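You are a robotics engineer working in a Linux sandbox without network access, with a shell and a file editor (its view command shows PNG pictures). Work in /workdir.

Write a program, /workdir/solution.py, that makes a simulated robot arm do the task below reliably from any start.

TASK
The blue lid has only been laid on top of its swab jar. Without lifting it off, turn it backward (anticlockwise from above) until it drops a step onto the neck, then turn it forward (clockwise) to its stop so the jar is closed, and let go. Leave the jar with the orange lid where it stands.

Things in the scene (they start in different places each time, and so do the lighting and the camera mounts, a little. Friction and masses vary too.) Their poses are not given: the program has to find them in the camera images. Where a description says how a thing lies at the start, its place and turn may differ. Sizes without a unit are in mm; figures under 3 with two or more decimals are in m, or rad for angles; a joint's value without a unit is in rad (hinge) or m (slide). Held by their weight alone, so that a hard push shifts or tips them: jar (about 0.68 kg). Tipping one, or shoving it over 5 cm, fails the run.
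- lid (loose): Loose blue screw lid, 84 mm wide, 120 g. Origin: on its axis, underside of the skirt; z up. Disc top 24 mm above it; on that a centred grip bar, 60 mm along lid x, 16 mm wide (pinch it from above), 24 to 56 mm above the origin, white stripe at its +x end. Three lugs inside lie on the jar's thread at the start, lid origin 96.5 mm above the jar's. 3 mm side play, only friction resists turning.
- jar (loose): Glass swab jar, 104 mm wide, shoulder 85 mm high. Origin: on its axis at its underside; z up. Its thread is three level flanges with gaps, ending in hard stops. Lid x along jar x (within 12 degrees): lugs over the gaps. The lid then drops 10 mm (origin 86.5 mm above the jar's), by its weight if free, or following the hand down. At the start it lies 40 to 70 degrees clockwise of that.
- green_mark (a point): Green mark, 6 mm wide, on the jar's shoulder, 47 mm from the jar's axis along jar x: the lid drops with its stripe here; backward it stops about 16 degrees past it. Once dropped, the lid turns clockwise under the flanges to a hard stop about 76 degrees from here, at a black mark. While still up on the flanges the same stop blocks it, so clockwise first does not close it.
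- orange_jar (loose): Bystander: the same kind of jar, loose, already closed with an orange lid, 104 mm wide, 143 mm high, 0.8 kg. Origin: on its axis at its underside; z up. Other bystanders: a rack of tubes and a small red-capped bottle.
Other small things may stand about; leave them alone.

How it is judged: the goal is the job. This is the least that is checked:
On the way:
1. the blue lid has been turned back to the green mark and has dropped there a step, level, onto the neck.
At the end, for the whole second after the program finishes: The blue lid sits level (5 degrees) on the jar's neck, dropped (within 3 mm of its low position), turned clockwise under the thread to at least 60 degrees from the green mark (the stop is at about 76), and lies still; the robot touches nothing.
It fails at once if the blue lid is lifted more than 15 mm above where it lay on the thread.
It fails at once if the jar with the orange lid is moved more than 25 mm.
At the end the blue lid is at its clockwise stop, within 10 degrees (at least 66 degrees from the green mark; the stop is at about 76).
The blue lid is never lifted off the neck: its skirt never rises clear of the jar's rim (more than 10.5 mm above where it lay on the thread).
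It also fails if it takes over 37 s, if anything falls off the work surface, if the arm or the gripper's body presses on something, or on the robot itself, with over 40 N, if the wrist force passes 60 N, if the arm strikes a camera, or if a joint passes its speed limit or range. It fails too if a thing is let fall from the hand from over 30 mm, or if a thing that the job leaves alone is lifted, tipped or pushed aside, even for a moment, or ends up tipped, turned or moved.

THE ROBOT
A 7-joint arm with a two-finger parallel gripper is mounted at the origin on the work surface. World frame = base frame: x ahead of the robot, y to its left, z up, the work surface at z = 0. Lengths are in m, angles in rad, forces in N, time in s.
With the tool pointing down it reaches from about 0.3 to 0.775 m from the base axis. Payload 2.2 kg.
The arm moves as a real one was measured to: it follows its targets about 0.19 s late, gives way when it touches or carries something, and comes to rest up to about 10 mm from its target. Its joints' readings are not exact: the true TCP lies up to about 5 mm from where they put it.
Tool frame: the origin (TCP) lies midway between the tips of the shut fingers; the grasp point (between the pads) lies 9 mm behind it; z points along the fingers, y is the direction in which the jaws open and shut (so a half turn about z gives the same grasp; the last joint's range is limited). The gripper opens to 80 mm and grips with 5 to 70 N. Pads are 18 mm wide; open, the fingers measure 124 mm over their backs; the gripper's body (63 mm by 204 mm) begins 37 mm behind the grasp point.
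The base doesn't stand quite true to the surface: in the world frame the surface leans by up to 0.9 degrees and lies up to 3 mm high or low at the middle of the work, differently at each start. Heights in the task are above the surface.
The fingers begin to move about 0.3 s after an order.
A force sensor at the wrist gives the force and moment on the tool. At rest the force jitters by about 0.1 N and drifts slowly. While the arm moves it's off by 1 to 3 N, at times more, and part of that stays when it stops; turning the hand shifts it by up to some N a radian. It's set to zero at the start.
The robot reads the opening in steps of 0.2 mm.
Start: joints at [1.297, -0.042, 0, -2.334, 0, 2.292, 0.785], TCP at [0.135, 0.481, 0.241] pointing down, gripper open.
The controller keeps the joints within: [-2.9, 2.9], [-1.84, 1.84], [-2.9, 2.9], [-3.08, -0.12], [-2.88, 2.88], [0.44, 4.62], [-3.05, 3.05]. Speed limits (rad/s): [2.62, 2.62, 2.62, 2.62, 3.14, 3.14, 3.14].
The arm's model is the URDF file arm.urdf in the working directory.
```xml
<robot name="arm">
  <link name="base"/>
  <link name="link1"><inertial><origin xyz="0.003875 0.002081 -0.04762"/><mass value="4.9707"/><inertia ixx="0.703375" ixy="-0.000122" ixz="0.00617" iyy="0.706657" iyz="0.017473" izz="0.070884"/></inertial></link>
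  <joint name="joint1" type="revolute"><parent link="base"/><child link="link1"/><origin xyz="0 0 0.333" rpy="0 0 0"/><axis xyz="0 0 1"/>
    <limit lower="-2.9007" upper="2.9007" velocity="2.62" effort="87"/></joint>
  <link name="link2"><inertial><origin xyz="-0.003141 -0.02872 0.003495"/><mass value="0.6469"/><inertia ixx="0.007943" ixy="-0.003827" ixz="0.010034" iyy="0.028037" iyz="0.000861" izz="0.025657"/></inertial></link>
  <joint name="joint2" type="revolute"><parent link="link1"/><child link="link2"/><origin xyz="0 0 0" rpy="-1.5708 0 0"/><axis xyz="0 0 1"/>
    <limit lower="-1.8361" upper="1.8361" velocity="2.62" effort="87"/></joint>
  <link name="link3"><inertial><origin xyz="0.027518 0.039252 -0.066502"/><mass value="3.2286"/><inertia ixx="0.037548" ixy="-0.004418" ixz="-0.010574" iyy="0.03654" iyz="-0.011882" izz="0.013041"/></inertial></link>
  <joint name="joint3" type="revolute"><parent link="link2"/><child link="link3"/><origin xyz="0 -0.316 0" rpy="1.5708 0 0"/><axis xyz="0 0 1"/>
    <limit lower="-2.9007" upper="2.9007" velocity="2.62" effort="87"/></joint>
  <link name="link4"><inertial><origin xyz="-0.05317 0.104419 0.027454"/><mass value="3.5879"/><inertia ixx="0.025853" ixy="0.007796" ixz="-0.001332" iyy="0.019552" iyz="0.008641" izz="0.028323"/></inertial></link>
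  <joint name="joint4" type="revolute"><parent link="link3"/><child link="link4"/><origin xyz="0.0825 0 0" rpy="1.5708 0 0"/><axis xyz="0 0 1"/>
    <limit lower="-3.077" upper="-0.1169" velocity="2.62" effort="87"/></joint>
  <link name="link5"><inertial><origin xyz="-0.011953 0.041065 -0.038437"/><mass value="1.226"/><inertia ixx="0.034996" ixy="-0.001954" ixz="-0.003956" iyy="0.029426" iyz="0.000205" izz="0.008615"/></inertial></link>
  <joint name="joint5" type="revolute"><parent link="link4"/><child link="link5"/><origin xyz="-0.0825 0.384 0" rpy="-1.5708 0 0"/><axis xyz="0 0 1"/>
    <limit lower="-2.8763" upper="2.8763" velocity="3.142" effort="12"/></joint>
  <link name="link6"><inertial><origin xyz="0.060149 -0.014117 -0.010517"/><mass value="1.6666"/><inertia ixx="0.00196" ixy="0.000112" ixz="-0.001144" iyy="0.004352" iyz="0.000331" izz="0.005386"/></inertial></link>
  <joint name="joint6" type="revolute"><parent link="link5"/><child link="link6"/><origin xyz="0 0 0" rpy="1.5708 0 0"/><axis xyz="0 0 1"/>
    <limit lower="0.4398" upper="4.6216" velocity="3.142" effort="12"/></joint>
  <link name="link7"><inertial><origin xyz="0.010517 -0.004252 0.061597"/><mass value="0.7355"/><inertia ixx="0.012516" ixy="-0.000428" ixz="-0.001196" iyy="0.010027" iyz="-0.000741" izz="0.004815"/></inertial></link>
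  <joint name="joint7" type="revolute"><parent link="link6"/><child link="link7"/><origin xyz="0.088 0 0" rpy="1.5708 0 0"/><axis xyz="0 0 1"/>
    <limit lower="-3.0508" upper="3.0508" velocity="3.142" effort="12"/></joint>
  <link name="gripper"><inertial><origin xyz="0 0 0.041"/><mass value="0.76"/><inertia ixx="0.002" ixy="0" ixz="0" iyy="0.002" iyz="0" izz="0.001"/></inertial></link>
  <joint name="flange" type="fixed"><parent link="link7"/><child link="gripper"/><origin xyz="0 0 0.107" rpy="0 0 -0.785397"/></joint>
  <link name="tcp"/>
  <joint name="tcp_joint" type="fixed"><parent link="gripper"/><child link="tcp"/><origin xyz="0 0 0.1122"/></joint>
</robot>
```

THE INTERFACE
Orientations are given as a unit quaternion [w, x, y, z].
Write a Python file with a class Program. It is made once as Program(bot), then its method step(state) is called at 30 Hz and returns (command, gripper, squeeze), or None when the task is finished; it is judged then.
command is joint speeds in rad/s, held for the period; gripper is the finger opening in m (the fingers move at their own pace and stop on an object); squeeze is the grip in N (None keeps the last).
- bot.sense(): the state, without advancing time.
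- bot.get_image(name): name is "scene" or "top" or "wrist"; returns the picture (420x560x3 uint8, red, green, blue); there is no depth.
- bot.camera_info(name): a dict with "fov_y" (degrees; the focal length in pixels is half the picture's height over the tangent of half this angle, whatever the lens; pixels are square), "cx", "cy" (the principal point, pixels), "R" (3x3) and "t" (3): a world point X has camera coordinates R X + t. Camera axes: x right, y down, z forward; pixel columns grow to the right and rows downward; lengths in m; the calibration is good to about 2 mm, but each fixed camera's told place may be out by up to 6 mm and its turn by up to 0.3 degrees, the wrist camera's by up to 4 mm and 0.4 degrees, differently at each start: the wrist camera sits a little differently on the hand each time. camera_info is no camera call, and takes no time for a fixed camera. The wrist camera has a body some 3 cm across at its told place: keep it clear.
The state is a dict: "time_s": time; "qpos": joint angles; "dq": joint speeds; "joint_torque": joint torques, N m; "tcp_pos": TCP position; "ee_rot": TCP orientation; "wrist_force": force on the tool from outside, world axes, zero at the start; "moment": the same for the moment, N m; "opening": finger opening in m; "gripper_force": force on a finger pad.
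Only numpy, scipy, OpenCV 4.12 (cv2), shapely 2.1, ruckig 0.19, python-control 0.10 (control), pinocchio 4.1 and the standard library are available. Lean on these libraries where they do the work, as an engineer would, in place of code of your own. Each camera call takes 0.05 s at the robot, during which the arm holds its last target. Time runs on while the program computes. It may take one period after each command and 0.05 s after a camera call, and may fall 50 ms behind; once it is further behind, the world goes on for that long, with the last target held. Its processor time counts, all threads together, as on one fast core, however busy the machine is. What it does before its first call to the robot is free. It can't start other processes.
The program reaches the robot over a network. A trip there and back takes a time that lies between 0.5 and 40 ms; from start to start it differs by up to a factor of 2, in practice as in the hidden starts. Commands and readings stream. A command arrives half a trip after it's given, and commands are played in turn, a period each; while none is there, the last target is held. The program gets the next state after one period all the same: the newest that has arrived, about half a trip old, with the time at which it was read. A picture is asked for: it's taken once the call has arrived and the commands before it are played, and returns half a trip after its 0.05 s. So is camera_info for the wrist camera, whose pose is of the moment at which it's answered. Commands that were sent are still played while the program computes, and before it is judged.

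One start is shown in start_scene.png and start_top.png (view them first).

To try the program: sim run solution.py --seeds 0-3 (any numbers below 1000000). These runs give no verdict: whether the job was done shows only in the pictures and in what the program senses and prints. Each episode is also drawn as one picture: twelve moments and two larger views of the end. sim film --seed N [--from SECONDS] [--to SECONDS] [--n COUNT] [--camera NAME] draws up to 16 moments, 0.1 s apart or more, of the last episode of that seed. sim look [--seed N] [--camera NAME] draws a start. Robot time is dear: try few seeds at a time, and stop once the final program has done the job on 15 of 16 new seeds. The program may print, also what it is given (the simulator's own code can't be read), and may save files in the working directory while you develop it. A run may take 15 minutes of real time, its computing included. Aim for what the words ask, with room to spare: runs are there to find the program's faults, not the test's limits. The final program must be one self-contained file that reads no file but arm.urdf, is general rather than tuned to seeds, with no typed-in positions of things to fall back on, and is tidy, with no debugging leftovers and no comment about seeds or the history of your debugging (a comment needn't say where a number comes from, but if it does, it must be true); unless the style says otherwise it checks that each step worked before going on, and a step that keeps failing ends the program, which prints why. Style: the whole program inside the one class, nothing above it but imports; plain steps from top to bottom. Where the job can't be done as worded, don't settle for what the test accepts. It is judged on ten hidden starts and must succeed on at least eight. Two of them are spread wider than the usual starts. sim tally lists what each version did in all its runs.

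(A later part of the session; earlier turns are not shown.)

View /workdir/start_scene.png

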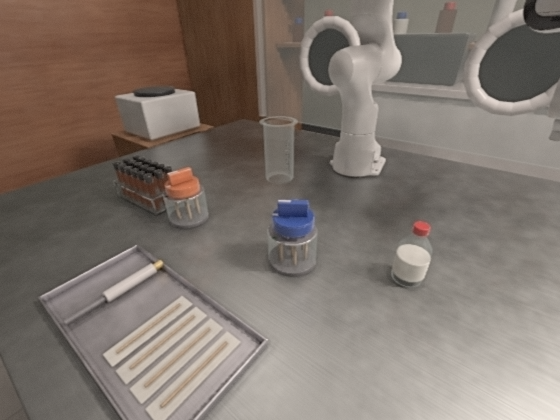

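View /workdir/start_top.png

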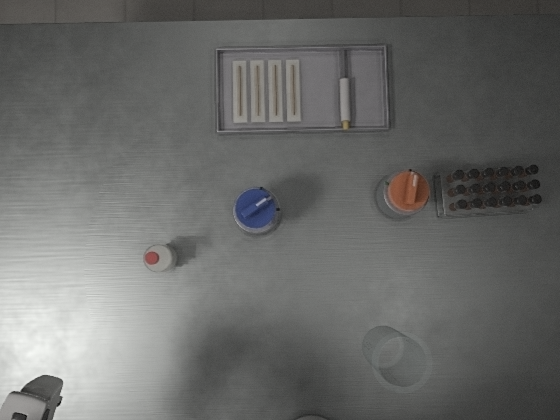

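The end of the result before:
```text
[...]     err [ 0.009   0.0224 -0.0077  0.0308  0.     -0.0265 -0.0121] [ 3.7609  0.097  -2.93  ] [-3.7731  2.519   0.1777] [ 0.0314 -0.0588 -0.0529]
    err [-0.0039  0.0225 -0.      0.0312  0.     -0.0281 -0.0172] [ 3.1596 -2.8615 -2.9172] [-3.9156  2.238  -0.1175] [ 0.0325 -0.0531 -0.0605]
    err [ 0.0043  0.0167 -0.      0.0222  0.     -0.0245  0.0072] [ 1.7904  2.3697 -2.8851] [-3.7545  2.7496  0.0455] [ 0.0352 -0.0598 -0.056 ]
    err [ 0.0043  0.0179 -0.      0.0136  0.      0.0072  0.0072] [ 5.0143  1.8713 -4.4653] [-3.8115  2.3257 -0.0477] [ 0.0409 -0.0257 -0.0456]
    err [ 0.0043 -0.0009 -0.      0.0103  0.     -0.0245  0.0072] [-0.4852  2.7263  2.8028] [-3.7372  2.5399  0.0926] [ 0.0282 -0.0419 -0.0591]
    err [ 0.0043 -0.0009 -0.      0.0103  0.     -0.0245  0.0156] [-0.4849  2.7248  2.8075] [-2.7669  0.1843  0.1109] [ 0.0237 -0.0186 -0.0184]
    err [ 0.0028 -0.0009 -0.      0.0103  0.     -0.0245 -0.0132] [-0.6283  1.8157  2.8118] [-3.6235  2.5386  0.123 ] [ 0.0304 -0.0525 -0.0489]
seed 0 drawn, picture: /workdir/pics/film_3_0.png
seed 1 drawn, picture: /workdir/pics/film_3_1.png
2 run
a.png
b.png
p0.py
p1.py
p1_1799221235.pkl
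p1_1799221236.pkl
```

```bash
cd /workdir; cat > dev/v1.py <<'E'
import pickle,glob,cv2,numpy as np
import matplotlib; matplotlib.use('Agg'); import matplotlib.pyplot as plt
rows=[]
fs=sorted(glob.glob('dev/p1_*.pkl'))
for f in fs:
    log,pics=pickle.load(open(f,'rb'))
    rows.append(np.hstack([p[1][...,::-1] for p in pics[2:]]))
cv2.imwrite('dev/a.png',np.vstack(rows))
log,pics=pickle.load(open(fs[0],'rb'))
t=np.array([l['time_s'] for l in log]);g=lambda k:np.array([l[k] for l in log])
fig,a=plt.subplots(5,1,figsize=(18,14))
a[0].plot(t,(g('qpos')-g('qc')));a[0].set_ylim(-.05,.05);a[0].legend('1234567')
m=t>8
a[1].plot(t[m],(g('qpos')-g('qc')[m][0])[m][:,:6]);a[1].set_prop_cycle(None);a[1].plot(t[m],(g('qc')-g('qc')[m][0])[m][:,:6],'--')
a[2].plot(t,g('wrist_force'));a[3].plot(t,g('moment'));a[4].plot(t,g('joint_torque')-g('joint_torque')[-1]);a[4].set_ylim(-4,4)
for x in a:x.grid()
plt.tight_layout();plt.savefig('dev/b.png')
E
python3 dev/v1.py
```

View /workdir/dev/a.png

View /workdir/dev/b.png

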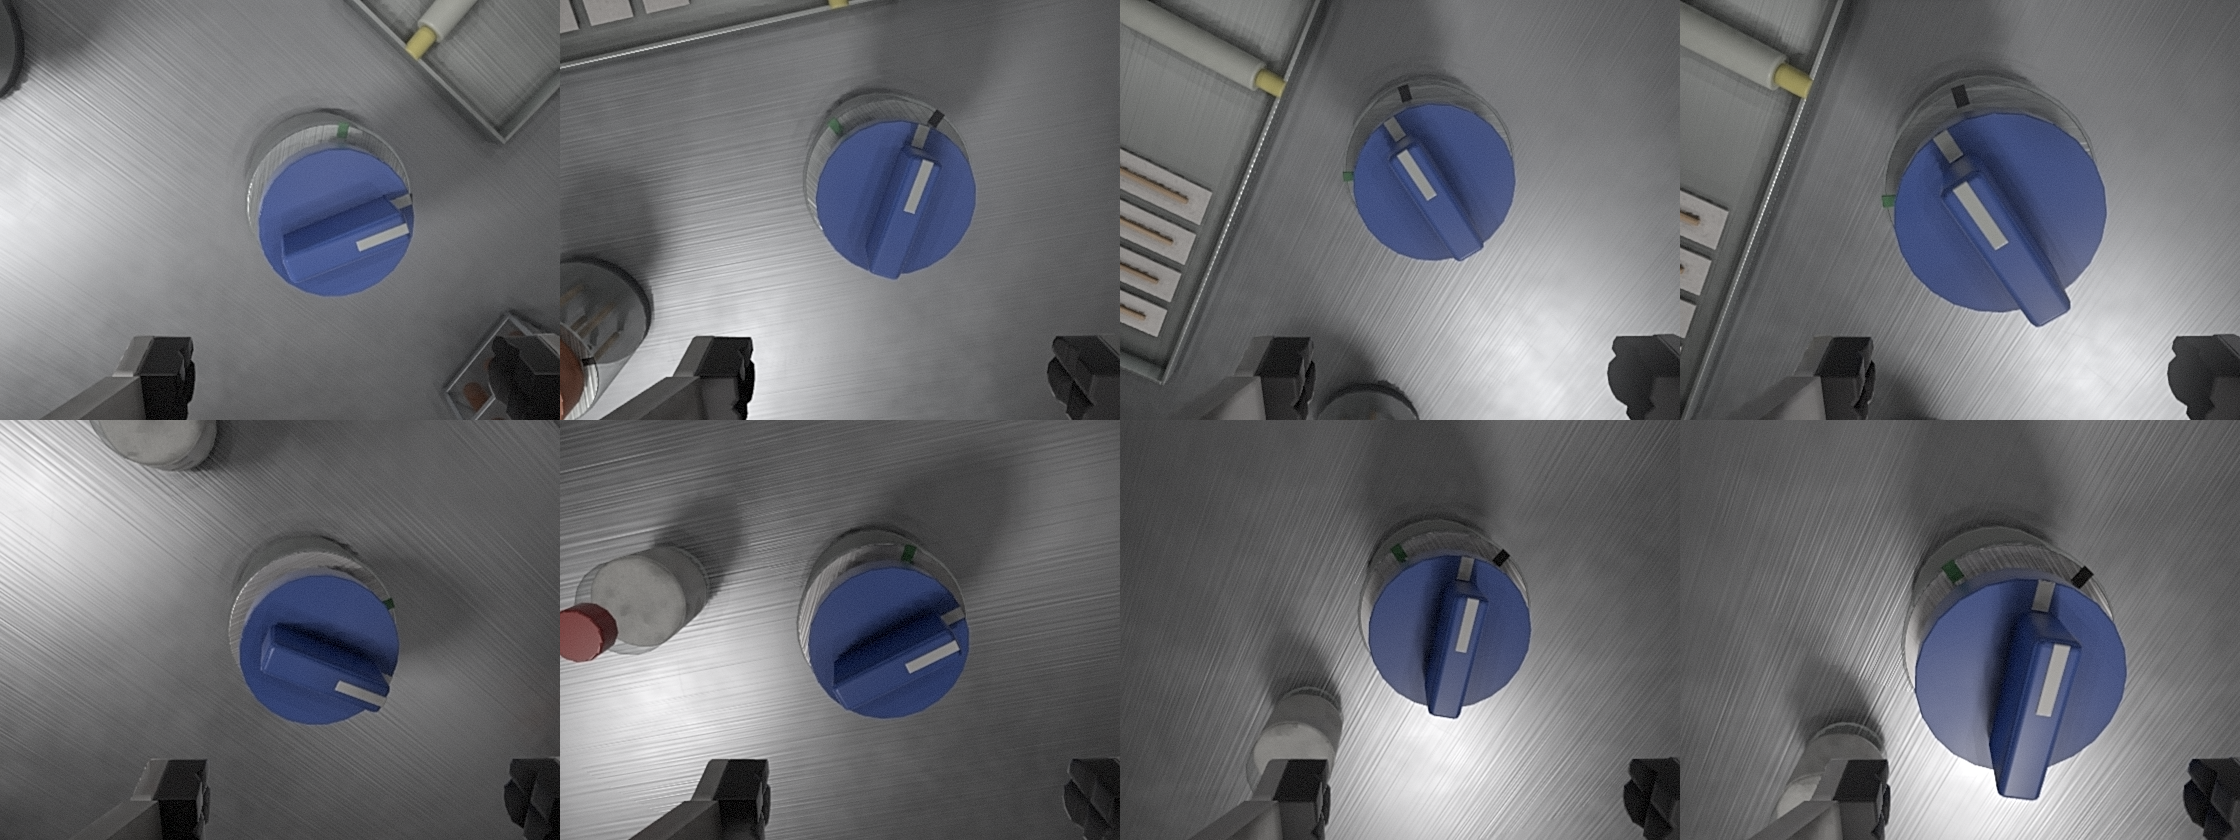

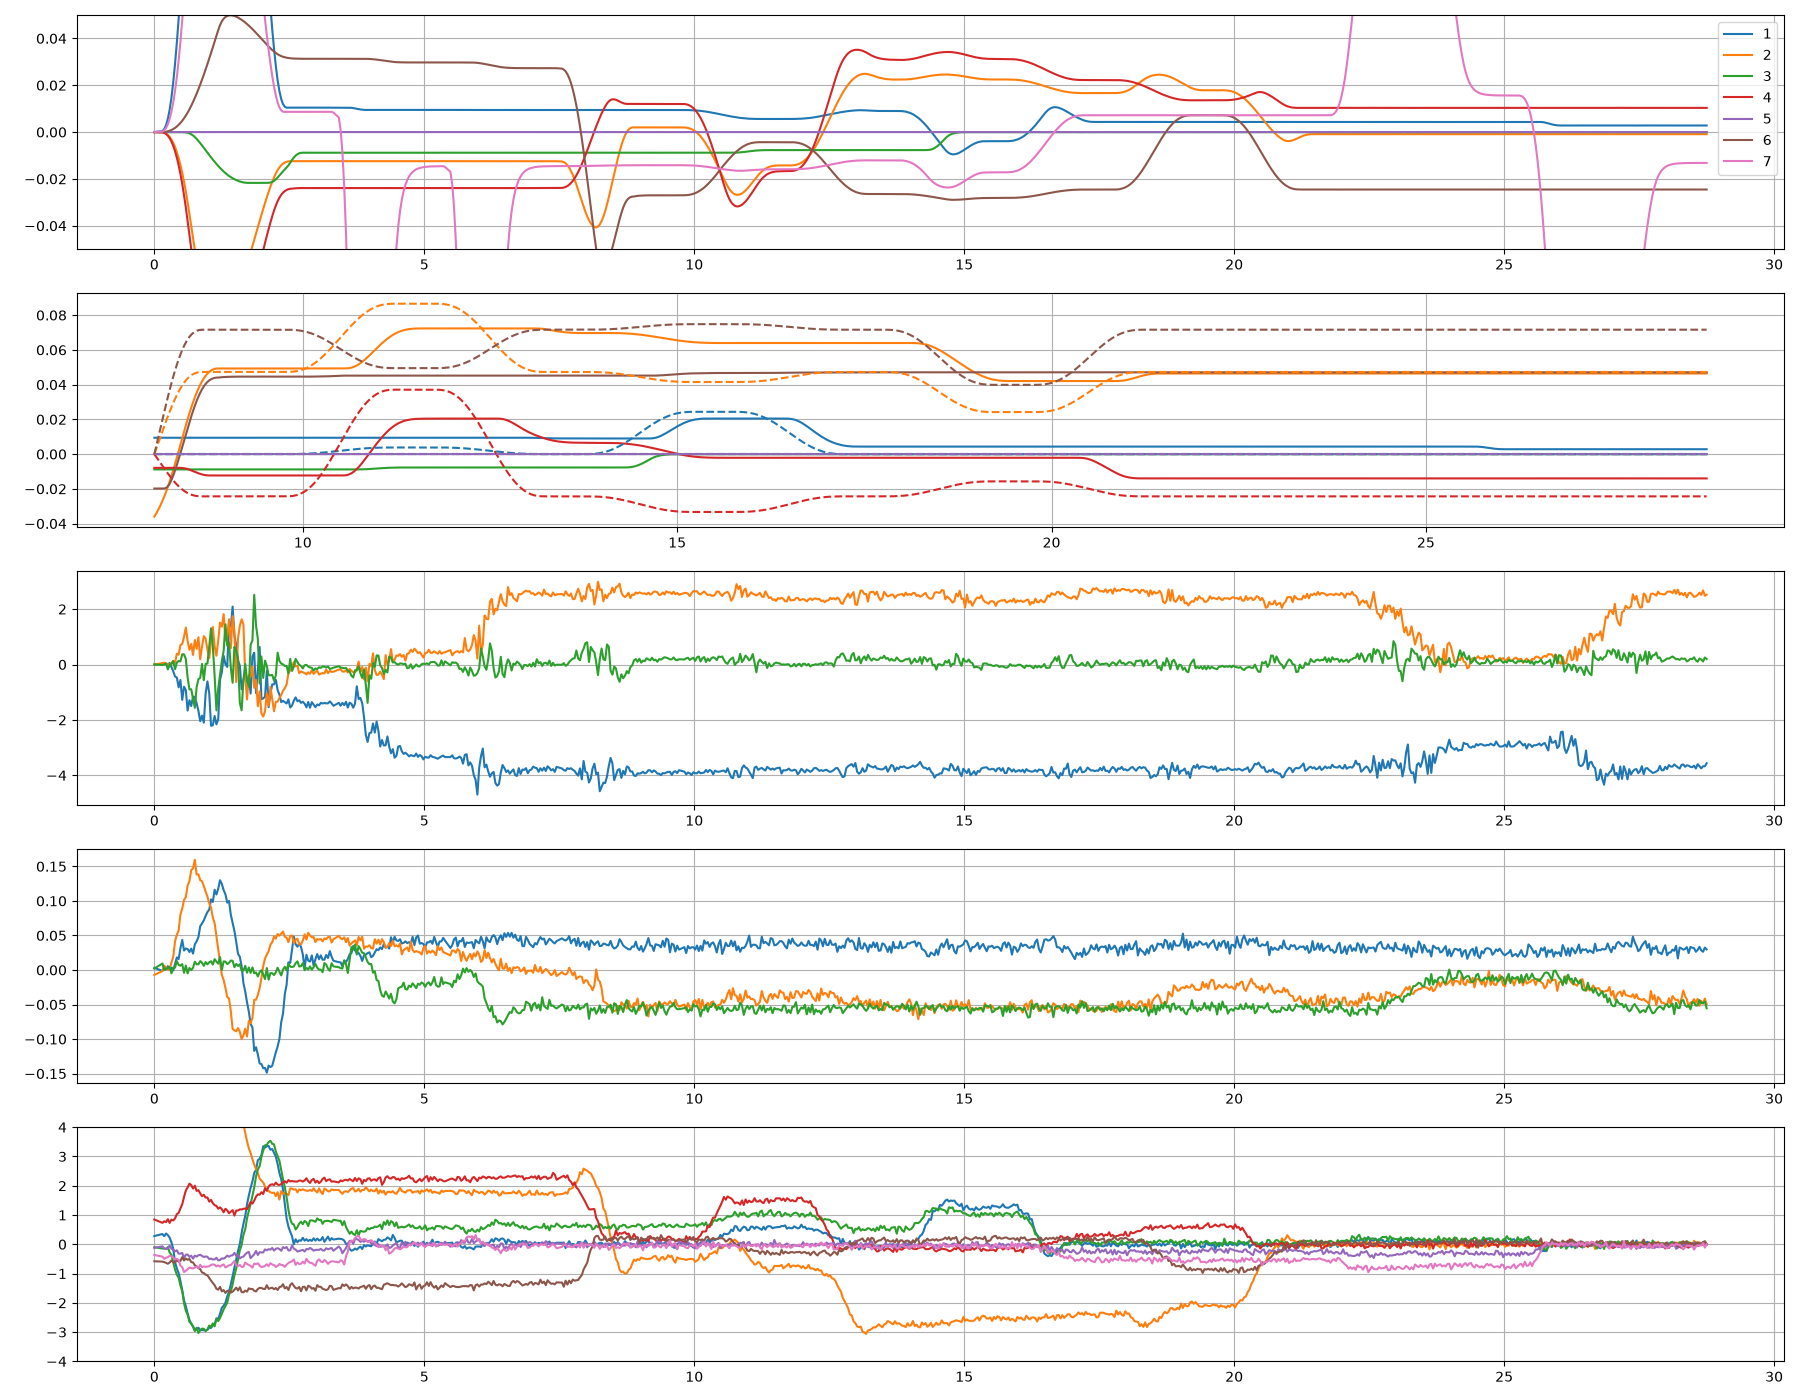

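```bash
cd /workdir; cat > dev/id.py <<'E'
import pickle,glob,numpy as np,pinocchio as pin
from scipy.optimize import least_squares
np.set_printoptions(precision=3,suppress=True,linewidth=200)
m=pin.buildModelFromUrdf('arm.urdf');d=m.createData();F=m.getFrameId('tcp')
import matplotlib; matplotlib.use('Agg'); import matplotlib.pyplot as plt
fig,ax=plt.subplots(7,2,figsize=(18,16))
for c,f in enumerate(sorted(glob.glob('dev/p1_*.pkl'))):
    log,_=pickle.load(open(f,'rb'));g=lambda k:np.array([l[k] for l in log])
    t,q,dq,qc,tau=map(g,('time_s','qpos','dq','qc','joint_torque'))
    print(np.unique(np.round(np.diff(t),3),return_counts=True))
    G=np.array([pin.computeGeneralizedGravity(m,d,x).copy() for x in q])
    J=np.array([pin.computeFrameJacobian(m,d,x,F,pin.LOCAL_WORLD_ALIGNED).copy() for x in q])
    sel=t>2.5
    def model(p):
        qd=np.stack([np.interp(t-p[0],t,qc[:,j]) for j in range(7)],1); e=qd-q
        Kx=np.array([p[15]]*3+[p[16]]*3);Dx=np.array([p[17]]*3+[p[18]]*3)
        Jt=J.copy()
        Jt[:,:3]+=np.cross(J[:,3:].transpose(0,2,1),[0,0,p[26]]).transpose(0,2,1)
        w=Kx*np.einsum('nij,nj->ni',Jt,e)-Dx*np.einsum('nij,nj->ni',Jt,dq)
        return p[1:8]*e-p[8:15]*dq+np.einsum('nij,ni->nj',Jt,w)+p[19:26]
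    p0=np.r_[.08,40,30,50,25,35,25,10,4,6,5,5,3,2,1,400,15,37,2,np.zeros(7),.1]
    r=least_squares(lambda p:np.r_[(model(p)-(tau-G))[sel].ravel(),(p-p0)/(np.abs(p0)+1)*.3],p0);p=r.x
    print(p[0],p[1:8],p[8:15],p[15:19],p[19:26],p[26],r.fun.std())
    for j in range(7):
        ax[j,c].plot(t,(tau-G)[:,j],t,model(p)[:,j],t,np.clip(dq[:,j]*30,-1,1));ax[j,c].set_ylim(-3,3);ax[j,c].grid()
plt.tight_layout();plt.savefig('dev/b.png')
E
python3 dev/id.py
```

View /workdir/dev/b.png

```text
(array([0.033, 0.1  , 0.15 ]), array([846,   4,   1]))
0.10645066954006432 [35.703 29.705 51.36  25.133 34.788 24.258  8.99 ] [4.389 7.362 5.772 6.108 2.863 1.922 1.106] [405.145  16.199  35.86    2.135] [ 0.079  0.436  0.114 -0.159  0.015 -0.088 -0.024] 0.115088197334062 0.05527802344711317
(array([0.033, 0.1  , 0.15 ]), array([846,   4,   1]))
0.10686250582155633 [36.433 28.997 50.574 24.879 35.063 24.985  8.964] [4.486 7.16  5.945 5.542 2.803 1.839 1.092] [411.305  15.851  37.807   2.084] [-0.277  0.106 -0.199 -0.293  0.03  -0.096 -0.027] 0.11591160505249908 0.05609608624171162
```

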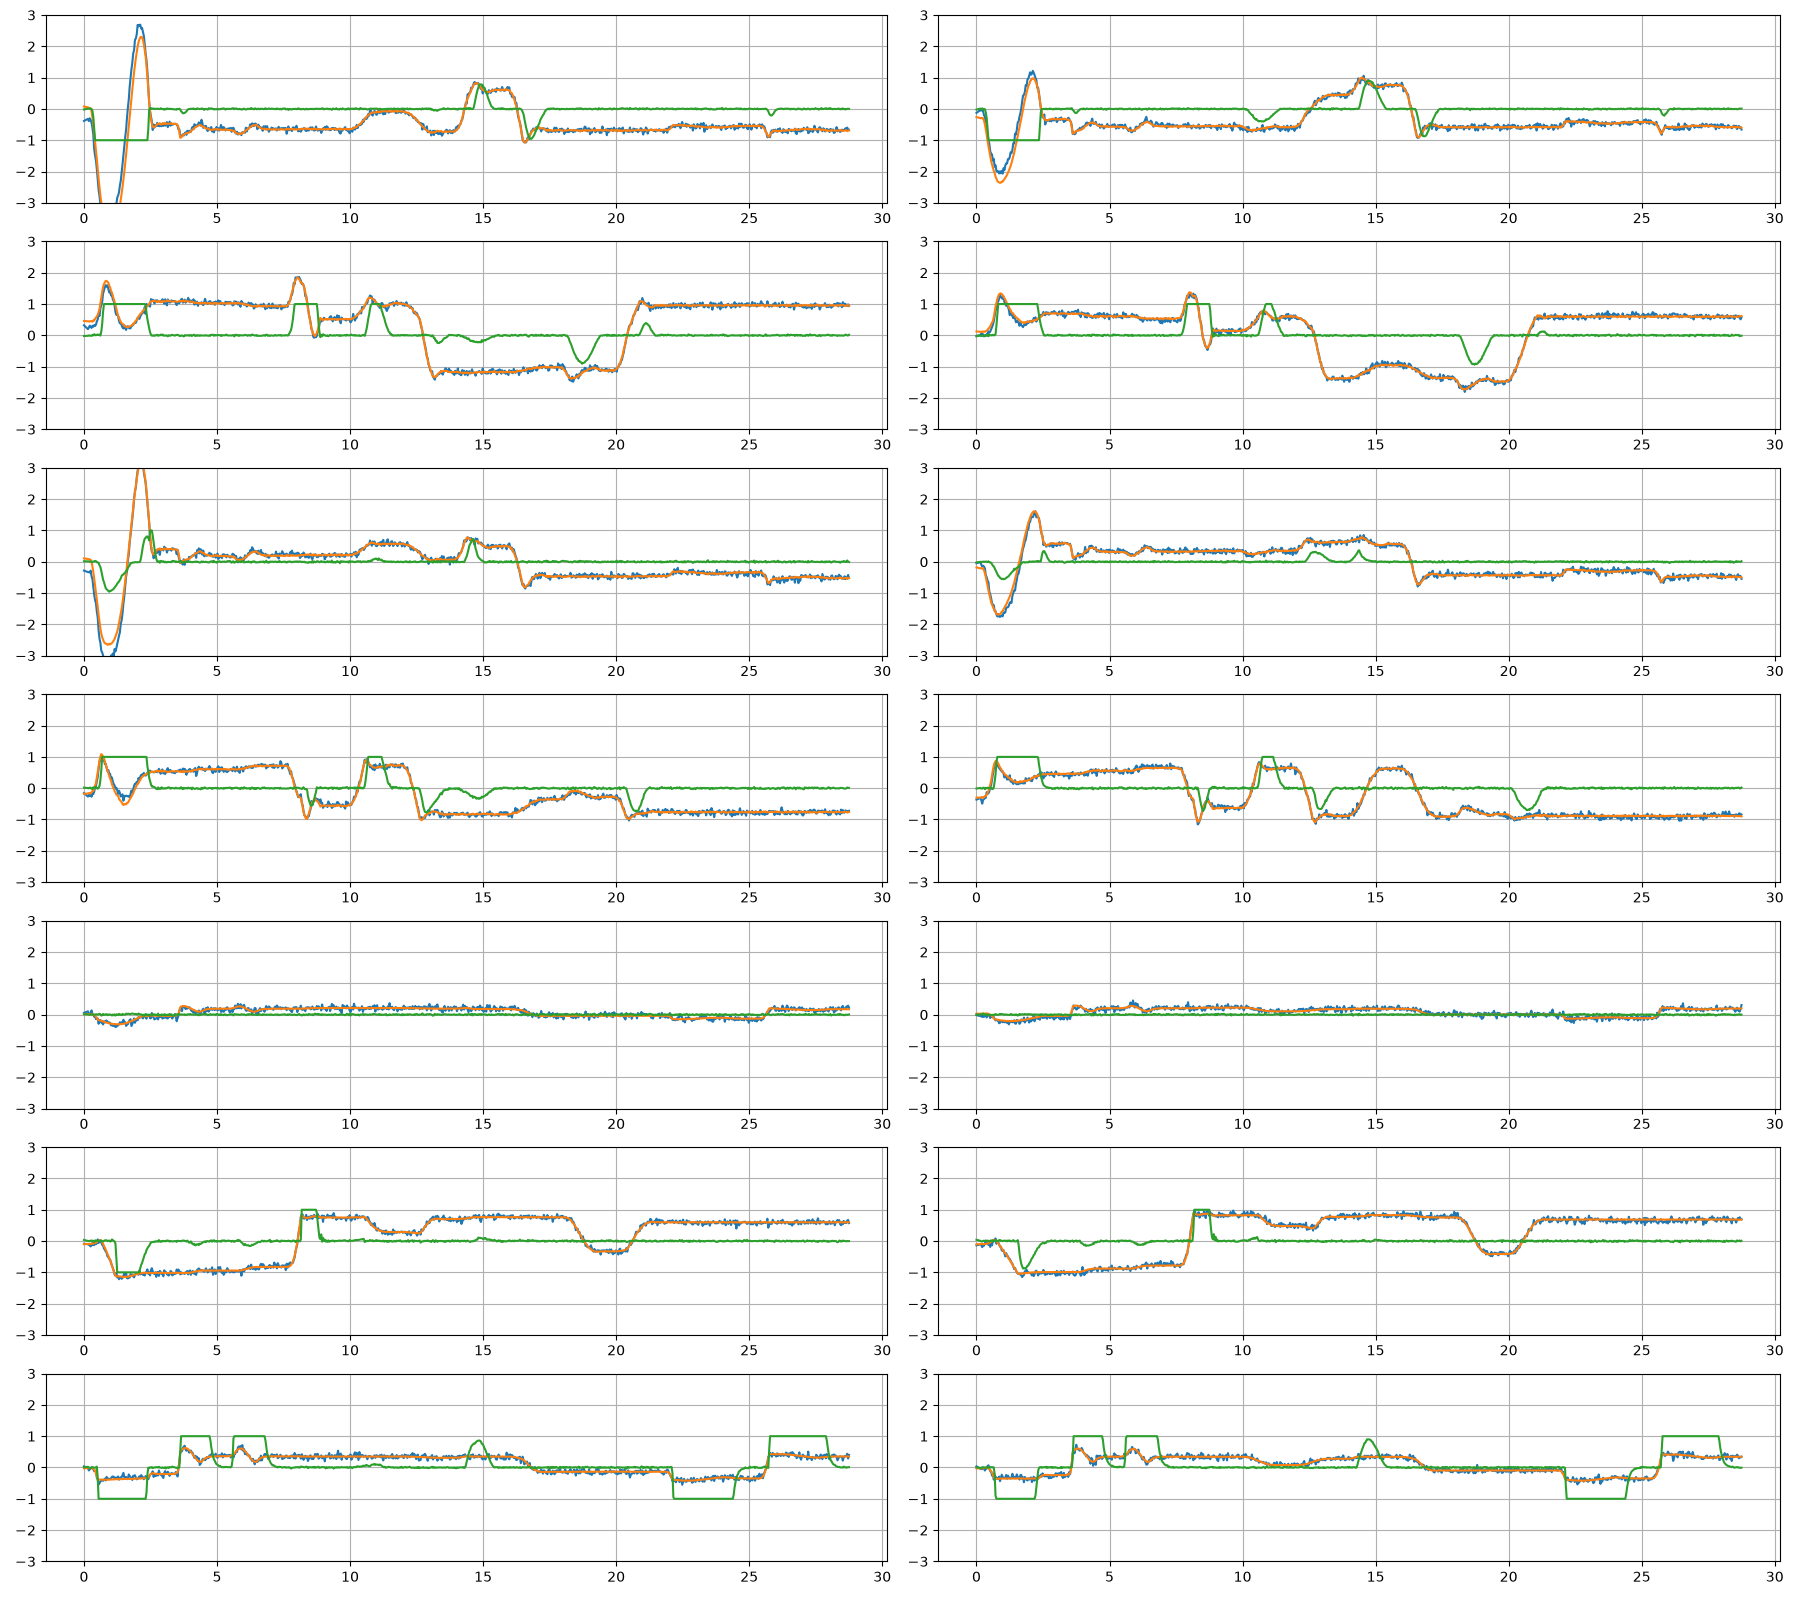

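```bash
cd /workdir; cat > solution.py <<'E'
from collections import deque

import cv2
import numpy as np
import pinocchio as pin
from ruckig import InputParameter, Ruckig, Trajectory
from scipy.optimize import least_squares
from scipy.spatial.transform import Rotation


class Program:
    """Closes the blue lid: look, pinch the bar, turn back, lower, turn forward, let go, check.

    The steps are generators that yield once per control period. Units are m, rad, N and s;
    angles about the vertical count anticlockwise from above.
    """

    DT = 1 / 30

    # Lid and jar. Heights on the lid are above its origin, the others above the surface.
    LID_RADIUS, DISC_TOP, BAR_TOP = 0.042, 0.024, 0.056
    BAR_LENGTH, BAR_WIDTH = 0.060, 0.016
    LID_HEIGHT, DROP = 0.0965, 0.010
    SHOULDER, MARK_RADIUS = 0.085, 0.047
    STOP_ANGLE = np.radians(76)

    # The hand: TCP heights above the lid's origin, openings and grip.
    LOOK_HEIGHT, GRIP_HEIGHT = 0.115, 0.035
    WIDE, NARROW, SQUEEZE = 0.080, 0.040, 20.0

    # The arm: its spring to the target, its dry friction and its lateness.
    JOINT_STIFFNESS = np.diag([37.0, 30.0, 50.0, 25.0, 35.0, 25.0, 9.0])
    FLANGE_STIFFNESS = np.diag([405.0, 405.0, 405.0, 16.0, 16.0, 16.0])
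    FRICTION = np.array([0.55, 0.90, 0.40, 0.65, 0.40, 0.75, 0.30])
    HOLDING_TORQUE = np.array([0.0, -0.5, 0.0, 0.1, 0.0, 0.0, 0.0])
    DELAY_PERIODS, LAG = 3, 0.11
    SPEED = np.array([1.0, 1.0, 1.0, 1.0, 1.0, 1.0, 2.2])
    ACCELERATION = np.array([2.0, 2.0, 2.0, 2.0, 2.0, 2.0, 6.0])
    WRIST_RANGE = 2.93

    class Failed(Exception):
        """A step did not work."""

    def __init__(self, bot):
        self.bot = bot
        self.model = pin.buildModelFromUrdf("arm.urdf")
        self.data = self.model.createData()
        self.state = bot.sense()
        self.goal = np.array(self.state["qpos"])      # where the joints should go
        self.target = self.goal.copy()                # what the controller has been sent
        self.expected = self.goal.copy()              # the goal, as late as the arm follows it
        self.goals = deque([self.goal.copy()] * (self.DELAY_PERIODS + 1), self.DELAY_PERIODS + 1)
        self.trim = np.zeros(7)                       # integral action, N m
        self.servoed = np.ones(7, bool)               # the other joints rest on their friction
        self.wrenches = deque(maxlen=10)
        self.opening = self.WIDE
        self.steps = self.job()

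    def step(self, state):
        self.state = state
        self.wrenches.append(np.r_[state["wrist_force"], state["moment"]])
        try:
            next(self.steps)
        except StopIteration:
            return None
        return self.servo(), self.opening, self.SQUEEZE

    # ---------------------------------------------------------------- moving

    def servo(self):
        """Joint speeds that lead the goal by enough to overcome the joints' friction."""
        q = self.state["qpos"]
        speed = (self.goal - self.goals[-1]) / self.DT
        self.expected += (self.goals[1] - self.expected) * self.DT / (self.LAG + self.DT / 2)
        self.goals.append(self.goal.copy())
        error = self.expected - q
        jacobian = self.jacobian(q, "gripper")
        stiffness = self.JOINT_STIFFNESS + jacobian.T @ self.FLANGE_STIFFNESS @ jacobian
        correction = stiffness @ np.clip(error, -0.005, 0.005)
        self.trim = np.clip(self.trim + 2.0 * self.DT * correction, -self.FRICTION, self.FRICTION)
        self.trim[~self.servoed] = 0.0
        friction = self.FRICTION * np.tanh((error + 0.5 * speed) / 0.001)
        torque = self.HOLDING_TORQUE + self.servoed * (friction + self.trim + 0.5 * correction)
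        wanted = self.goal + np.linalg.solve(stiffness, torque)
        command = np.clip((wanted - self.target) / self.DT, -1.15 * self.SPEED, 1.15 * self.SPEED)
        self.target += command * self.DT
        return command

    def move(self, q, pace=1.0):
        """Move the goal along a straight, smooth line in joint space."""
        start, span = self.goal.copy(), q - self.goal
        reach = np.maximum(np.abs(span), 1e-6)
        limits = InputParameter(1)
        limits.target_position = [1.0]
        limits.max_velocity = [min(pace * np.min(self.SPEED / reach), 10.0)]
        limits.max_acceleration = [min(pace * np.min(self.ACCELERATION / reach), 20.0)]
        limits.max_jerk = [5 * limits.max_acceleration[0]]
        path = Trajectory(1)
        Ruckig(1).calculate(limits, path)
        for t in np.arange(self.DT, path.duration + self.DT, self.DT):
            self.goal = start + span * path.at_time(min(t, path.duration))[0][0]
            yield

    def tcp(self, q):
        pin.framesForwardKinematics(self.model, self.data, q)
        return self.data.oMf[self.model.getFrameId("tcp")].copy()

    def jacobian(self, q, frame):
        return pin.computeFrameJacobian(self.model, self.data, q, self.model.getFrameId(frame),
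                                        pin.LOCAL_WORLD_ALIGNED)

    def joints_for(self, position, wrist):
        """Joints with the TCP at position, pointing down, and the last joint at wrist."""
        q = np.array([np.arctan2(position[1], position[0]), 0.2, 0.0, -2.1, 0.0, 2.3, wrist])
        free = [0, 1, 3, 5]
        for _ in range(20):
            pose = self.tcp(q)
            error = np.r_[position - pose.translation, np.cross(pose.rotation[:, 2], [0, 0, -1])[:2]]
            if np.linalg.norm(error) < 1e-5:
                return q
            q[free] += np.linalg.lstsq(self.jacobian(q, "tcp")[:5, free], error, rcond=1e-3)[0]
        raise self.Failed("the lid is out of reach")
E
cat > dev/fake.py <<'E'
import sys;sys.path.insert(0,'.')
import numpy as np,pinocchio as pin
from collections import deque
from solution import Program
np.set_printoptions(precision=2,suppress=True,linewidth=200)
class Bot:
    def __init__(s,rng):
        s.m=pin.buildModelFromUrdf('arm.urdf');s.d=s.m.createData();s.F=s.m.getFrameId('gripper')
        s.q=np.array([1.297,-.042,0,-2.334,0,2.292,.785]);s.dq=np.zeros(7);s.t=0;s.qc=s.q.copy()
        s.f=np.array([.65,1.05,.5,.78,.8,.85,.35])*rng.uniform(.8,1.25,7);s.b=np.array([0,-.5,0,.12,0,0,0])*rng.uniform(0,2)
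        s.buf=deque([s.q.copy()]*int(rng.integers(25,38)))
    def sense(s): return dict(time_s=s.t,qpos=s.q+np.random.randn(7)*1e-5,dq=s.dq.copy(),wrist_force=np.zeros(3),moment=np.zeros(3))
    def adv(s,v):
        h=1/300;M=pin.crba(s.m,s.d,s.q);M=np.triu(M)+np.triu(M,1).T+np.eye(7)*.1
        J=pin.computeFrameJacobian(s.m,s.d,s.q,s.F,pin.LOCAL_WORLD_ALIGNED)
        K=np.diag([36,29.5,51,25,35,24.5,9])+J.T@np.diag([408]*3+[16]*3)@J;D=np.diag([4.4,7.2,5.8,5.8,2.8,1.9,1.1])+J.T@np.diag([37]*3+[2.1]*3)@J
        A=M/h+D
        s.qc=s.qc+v/30
        for _ in range(10):
            s.buf.append(s.qc.copy());r=K@(s.buf.popleft()-s.q)-s.b+M@s.dq/h;x=s.dq.copy()
            for it in range(8):
                for j in range(7):
                    y=r[j]-A[j]@x+A[j,j]*x[j];x[j]=np.sign(y)*max(abs(y)-s.f[j],0)/A[j,j]
            s.dq=x;s.q=s.q+x*h;s.t+=h
class P(Program):
    def w(s,T):
        for _ in range(int(T*30)):yield
    def job(s):
        p=s.p
        yield from s.move(s.joints_for(p+[.004,-.003,.08],-1));yield from s.w(.5)
        yield from s.move(s.joints_for(p+[0,0,.08],2.1));yield from s.w(.5)
        yield from s.move(s.joints_for(p+[0,0,.0],2.1),.2);yield from s.w(1.2)
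        s.servoed[:6]=False;s.goal[:6]=s.state['qpos'][:6]
        q=s.goal.copy();q[6]-=1
        yield from s.move(q,.35);yield from s.w(.5)
        s.servoed[:]=True
        yield from s.move(s.joints_for(p-[0,0,.01],1.1),.02);yield from s.w(1)
import matplotlib; matplotlib.use('Agg'); import matplotlib.pyplot as plt
fig,ax=plt.subplots(6,2,figsize=(18,14))
for k in range(6):
    rng=np.random.default_rng(k);b=Bot(rng);P.p=np.array([rng.uniform(.45,.63),rng.uniform(-.25,.28),.132]);pr=P(b);L=[]
    while (o:=pr.step(b.sense())) is not None:
        b.adv(o[0]);T=pr.tcp(b.q);L.append(np.r_[b.t,(T.translation-P.p)*1e3,np.degrees(T.rotation[:2,2]),(pr.expected-b.q)*1e3])
    L=np.array(L);ax[k,0].plot(L[:,0],L[:,1:6]);ax[k,0].set_ylim(-12,5);ax[k,0].grid();ax[k,1].plot(L[:,0],L[:,6:]);ax[k,1].set_ylim(-15,15);ax[k,1].grid()
plt.tight_layout();plt.savefig('dev/b.png')
E
OMP_NUM_THREADS=1 python3 dev/fake.py
```

View /workdir/dev/b.png

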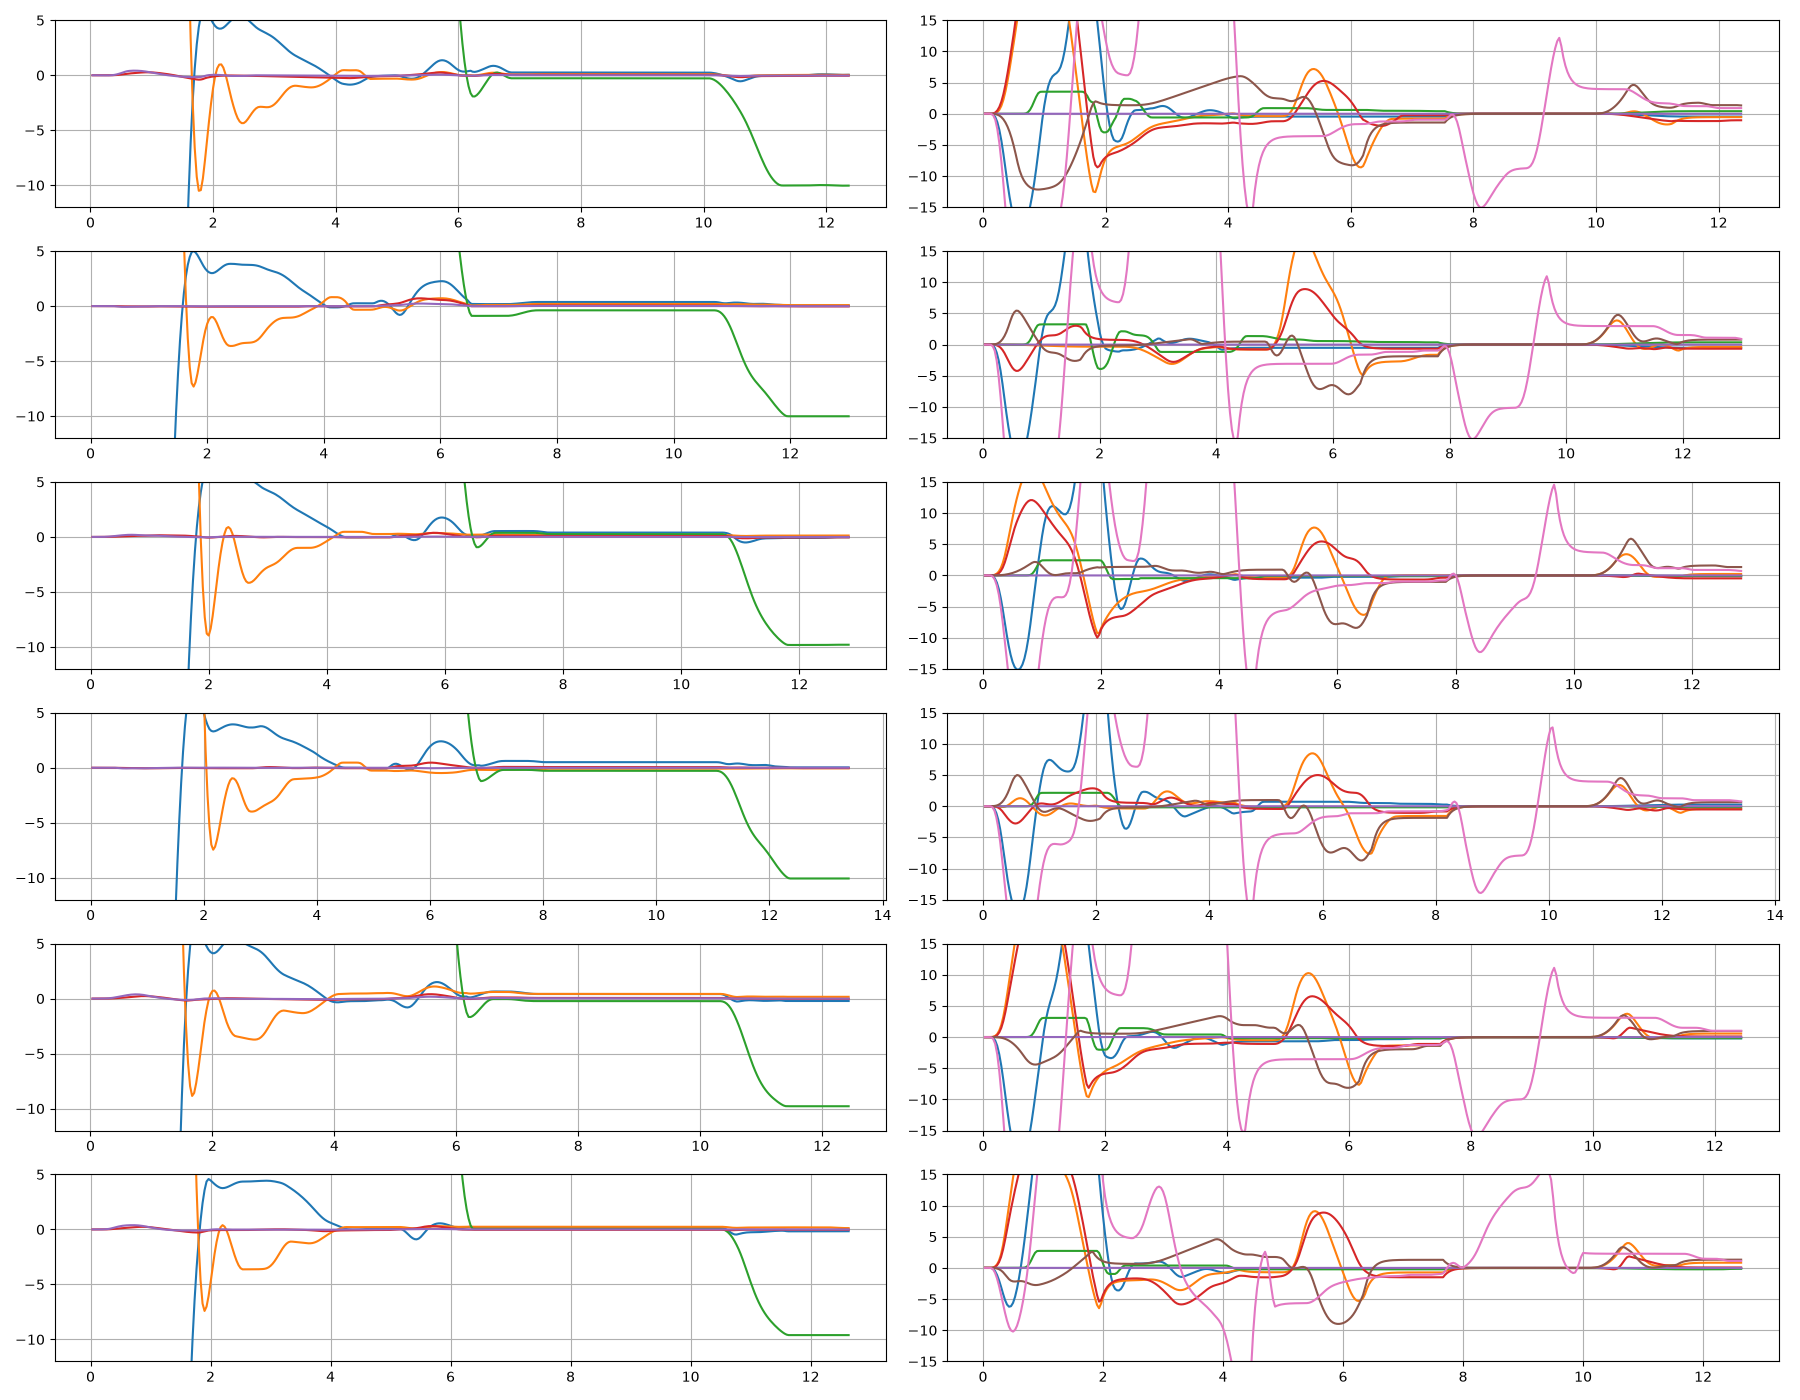

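```bash
cd /workdir; cat >> solution.py <<'E'

    # ---------------------------------------------------------------- seeing

    def picture(self, name):
        """The image as floats, and a function that projects world points into it."""
        image = self.bot.get_image(name).astype(np.float32)
        info = self.bot.camera_info(name)
        focal = image.shape[0] / 2 / np.tan(np.radians(info["fov_y"]) / 2)

        def project(points):
            local = points @ np.transpose(info["R"]) + info["t"]
            return focal * local[..., :2] / local[..., 2:] + [info["cx"], info["cy"]]

        return image, project

    def lid_outline(self, origin, yaw):
        """World points that span the lid: the two edges of its skirt and the top of its bar."""
        around = np.linspace(0, 2 * np.pi, 60, endpoint=False)
        ring = self.LID_RADIUS * np.c_[np.cos(around), np.sin(around)]
        bar = np.array([[1, 1], [1, -1], [-1, 1], [-1, -1]]) * [self.BAR_LENGTH / 2, self.BAR_WIDTH / 2]
        points = np.vstack([np.insert(shape, 2, height, axis=1) for shape, height in
                            ((ring, 0.0), (ring, self.DISC_TOP), (bar, self.BAR_TOP))])
        return origin + Rotation.from_euler("z", yaw).apply(points)

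    def find_lid(self, view, origin, yaw, fit_height):
        """The lid's origin and yaw: fit its outline to the blue patches, starting from a guess."""
        image, project = view
        red, green, blue = cv2.split(cv2.GaussianBlur(image, (3, 3), 0.7))
        mask = (blue - (red + green) / 2 > 0.22 * blue + 5).astype(np.uint8)
        patches = cv2.findContours(mask, cv2.RETR_EXTERNAL, cv2.CHAIN_APPROX_SIMPLE)[0]
        area = cv2.contourArea(cv2.convexHull(project(self.lid_outline(origin, yaw)).astype(np.float32)))
        around = np.linspace(0, 2 * np.pi, 48, endpoint=False)
        directions = np.array([np.cos(around), np.sin(around)])
        free = 3 if fit_height else 2
        found = []
        for patch in patches:
            if not 0.6 * area < cv2.contourArea(patch) < 1.5 * area:
                continue
            extent = (patch[:, 0] @ directions).max(axis=0)
            place, turn = origin.copy(), yaw

            def misfit(x):
                outline = self.lid_outline(np.r_[x, origin[free:]], turn)
                return (project(outline) @ directions).max(axis=0) - extent

            for loss in ("linear", "cauchy"):
                fit = least_squares(misfit, place[:free], loss=loss, x_scale=0.01, ftol=1e-4)
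                place[:free] = fit.x
                turn, contrast = self.find_bearing(image[..., 0], project, place + [0, 0, self.BAR_TOP],
                                                   (0.008, 0.027), turn, np.pi)
            residual = np.median(np.abs(fit.fun))
            if residual < 1.5 and contrast > 8:
                found.append((contrast, place, turn))
        if not found:
            raise self.Failed("the blue lid and its stripe were not seen")
        return max(found, key=lambda candidate: candidate[0])[1:]

    @staticmethod
    def find_bearing(channel, project, centre, radii, middle, spread):
        """Bearing from centre, and contrast, of a level radial line 6 mm wide that is high in channel."""
        bearings = middle + np.arange(-spread, spread, np.radians(0.5))
        across = np.array([-0.0055, -0.0045, -0.002, -0.001, 0.0, 0.001, 0.002, 0.0045, 0.0055])
        flat = np.exp(1j * bearings)[:, None, None] * (np.linspace(*radii, 8)[:, None] + 1j * across)
        pixels = project(centre + np.stack([flat.real, flat.imag, np.zeros(flat.shape)], axis=-1))
        pixels = pixels.reshape(len(bearings), -1, 2).astype(np.float32)
        profile = cv2.remap(np.ascontiguousarray(channel), pixels, None, cv2.INTER_LINEAR)
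        profile = profile.reshape(flat.shape).mean(axis=1)
        score = profile[:, 2:-2].mean(axis=1) - profile[:, [0, 1, -2, -1]].mean(axis=1)
        best = np.argmax(score)
        offsets = np.angle(np.exp(1j * (bearings - bearings[best])))
        weights = np.maximum(score - 0.6 * score[best], 1e-9) * (np.abs(offsets) < 0.25)
        return bearings[best] + np.average(offsets, weights=weights), score[best]
E
cat > dev/vt.py <<'E'
import sys;sys.path.insert(0,'.')
import pickle,glob,cv2,numpy as np,time
from solution import Program
np.set_printoptions(precision=1,suppress=True,linewidth=200)
class B:
    def get_image(s,n):return s.p[1]
    def camera_info(s,n):return s.p[2]
    def sense(s):return dict(qpos=np.zeros(7))
Program.job=lambda s:None
b=B();P=Program(b);rows=[]
for f in sorted(glob.glob('dev/p1_*.pkl')):
    log,pics=pickle.load(open(f,'rb'));o=np.array([.5,0,.0965]);y=0;r=[]
    for p in pics[:1]+pics[2:]:
        b.p=p;v=P.picture(p[0]);t=time.process_time();o,y=P.find_lid(v,o,y,p[0]!='top');t=time.process_time()-t
        im=v[0];c=o-[0,0,.0115]
        g=P.find_bearing(im[...,1]-np.maximum(im[...,0],im[...,2]),v[1],c,(.046,.050),y+1,.8)
        k=P.find_bearing(-im.mean(2),v[1],c,(.046,.050),g[0]-1.33,.2)
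        print(o*1e3,'%.1f green %.1f (%.0f) black %.1f (%.0f) t%.3f'%(np.degrees(y),np.degrees(g[0]),g[1],np.degrees(k[0]),k[1],t))
        d=cv2.resize(p[1][...,::-1],None,fx=2,fy=2,interpolation=cv2.INTER_CUBIC)
        pts=np.vstack([P.lid_outline(o,y)]+[c+.047*np.array([np.cos(a),np.sin(a),0]) for a in(g[0],k[0])]+[o+[r_*np.cos(y),r_*np.sin(y),.056] for r_ in(0,.008,.027)])
        for u in v[1](pts):cv2.circle(d,tuple(np.round(u*2+.5).astype(int)),1,(0,0,255),-1)
        if p[0]!='top':r.append(d[100:680,420:920])
    rows.append(np.hstack(r))
cv2.imwrite('dev/a.png',np.vstack(rows))
E
OMP_NUM_THREADS=1 python3 dev/vt.py
```

View /workdir/dev/a.png

```text
[606.  -99.4  96.5] -28.6 green 34.4 (2) black -44.0 (12) t0.027
[ 603.3 -116.3   91.3] -24.1 green 32.1 (12) black -52.5 (23) t0.020
[ 603.4 -111.8   91.8] -24.7 green 31.9 (14) black -42.7 (55) t0.022
[ 607.6 -108.8   95.1] -26.0 green 31.5 (13) black -43.9 (47) t0.028
Traceback (most recent call last):
  File "/workdir/dev/vt.py", line 14, in <module>
    b.p=p;v=P.picture(p[0]);t=time.process_time();o,y=P.find_lid(v,o,y,p[0]!='top');t=time.process_time()-t
                                                      ~~~~~~~~~~^^^^^^^^^^^^^^^^^^^
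  File "/workdir/solution.py", line 177, in find_lid
    raise self.Failed("the blue lid and its stripe were not seen")
solution.Program.Failed: the blue lid and its stripe were not seen
```

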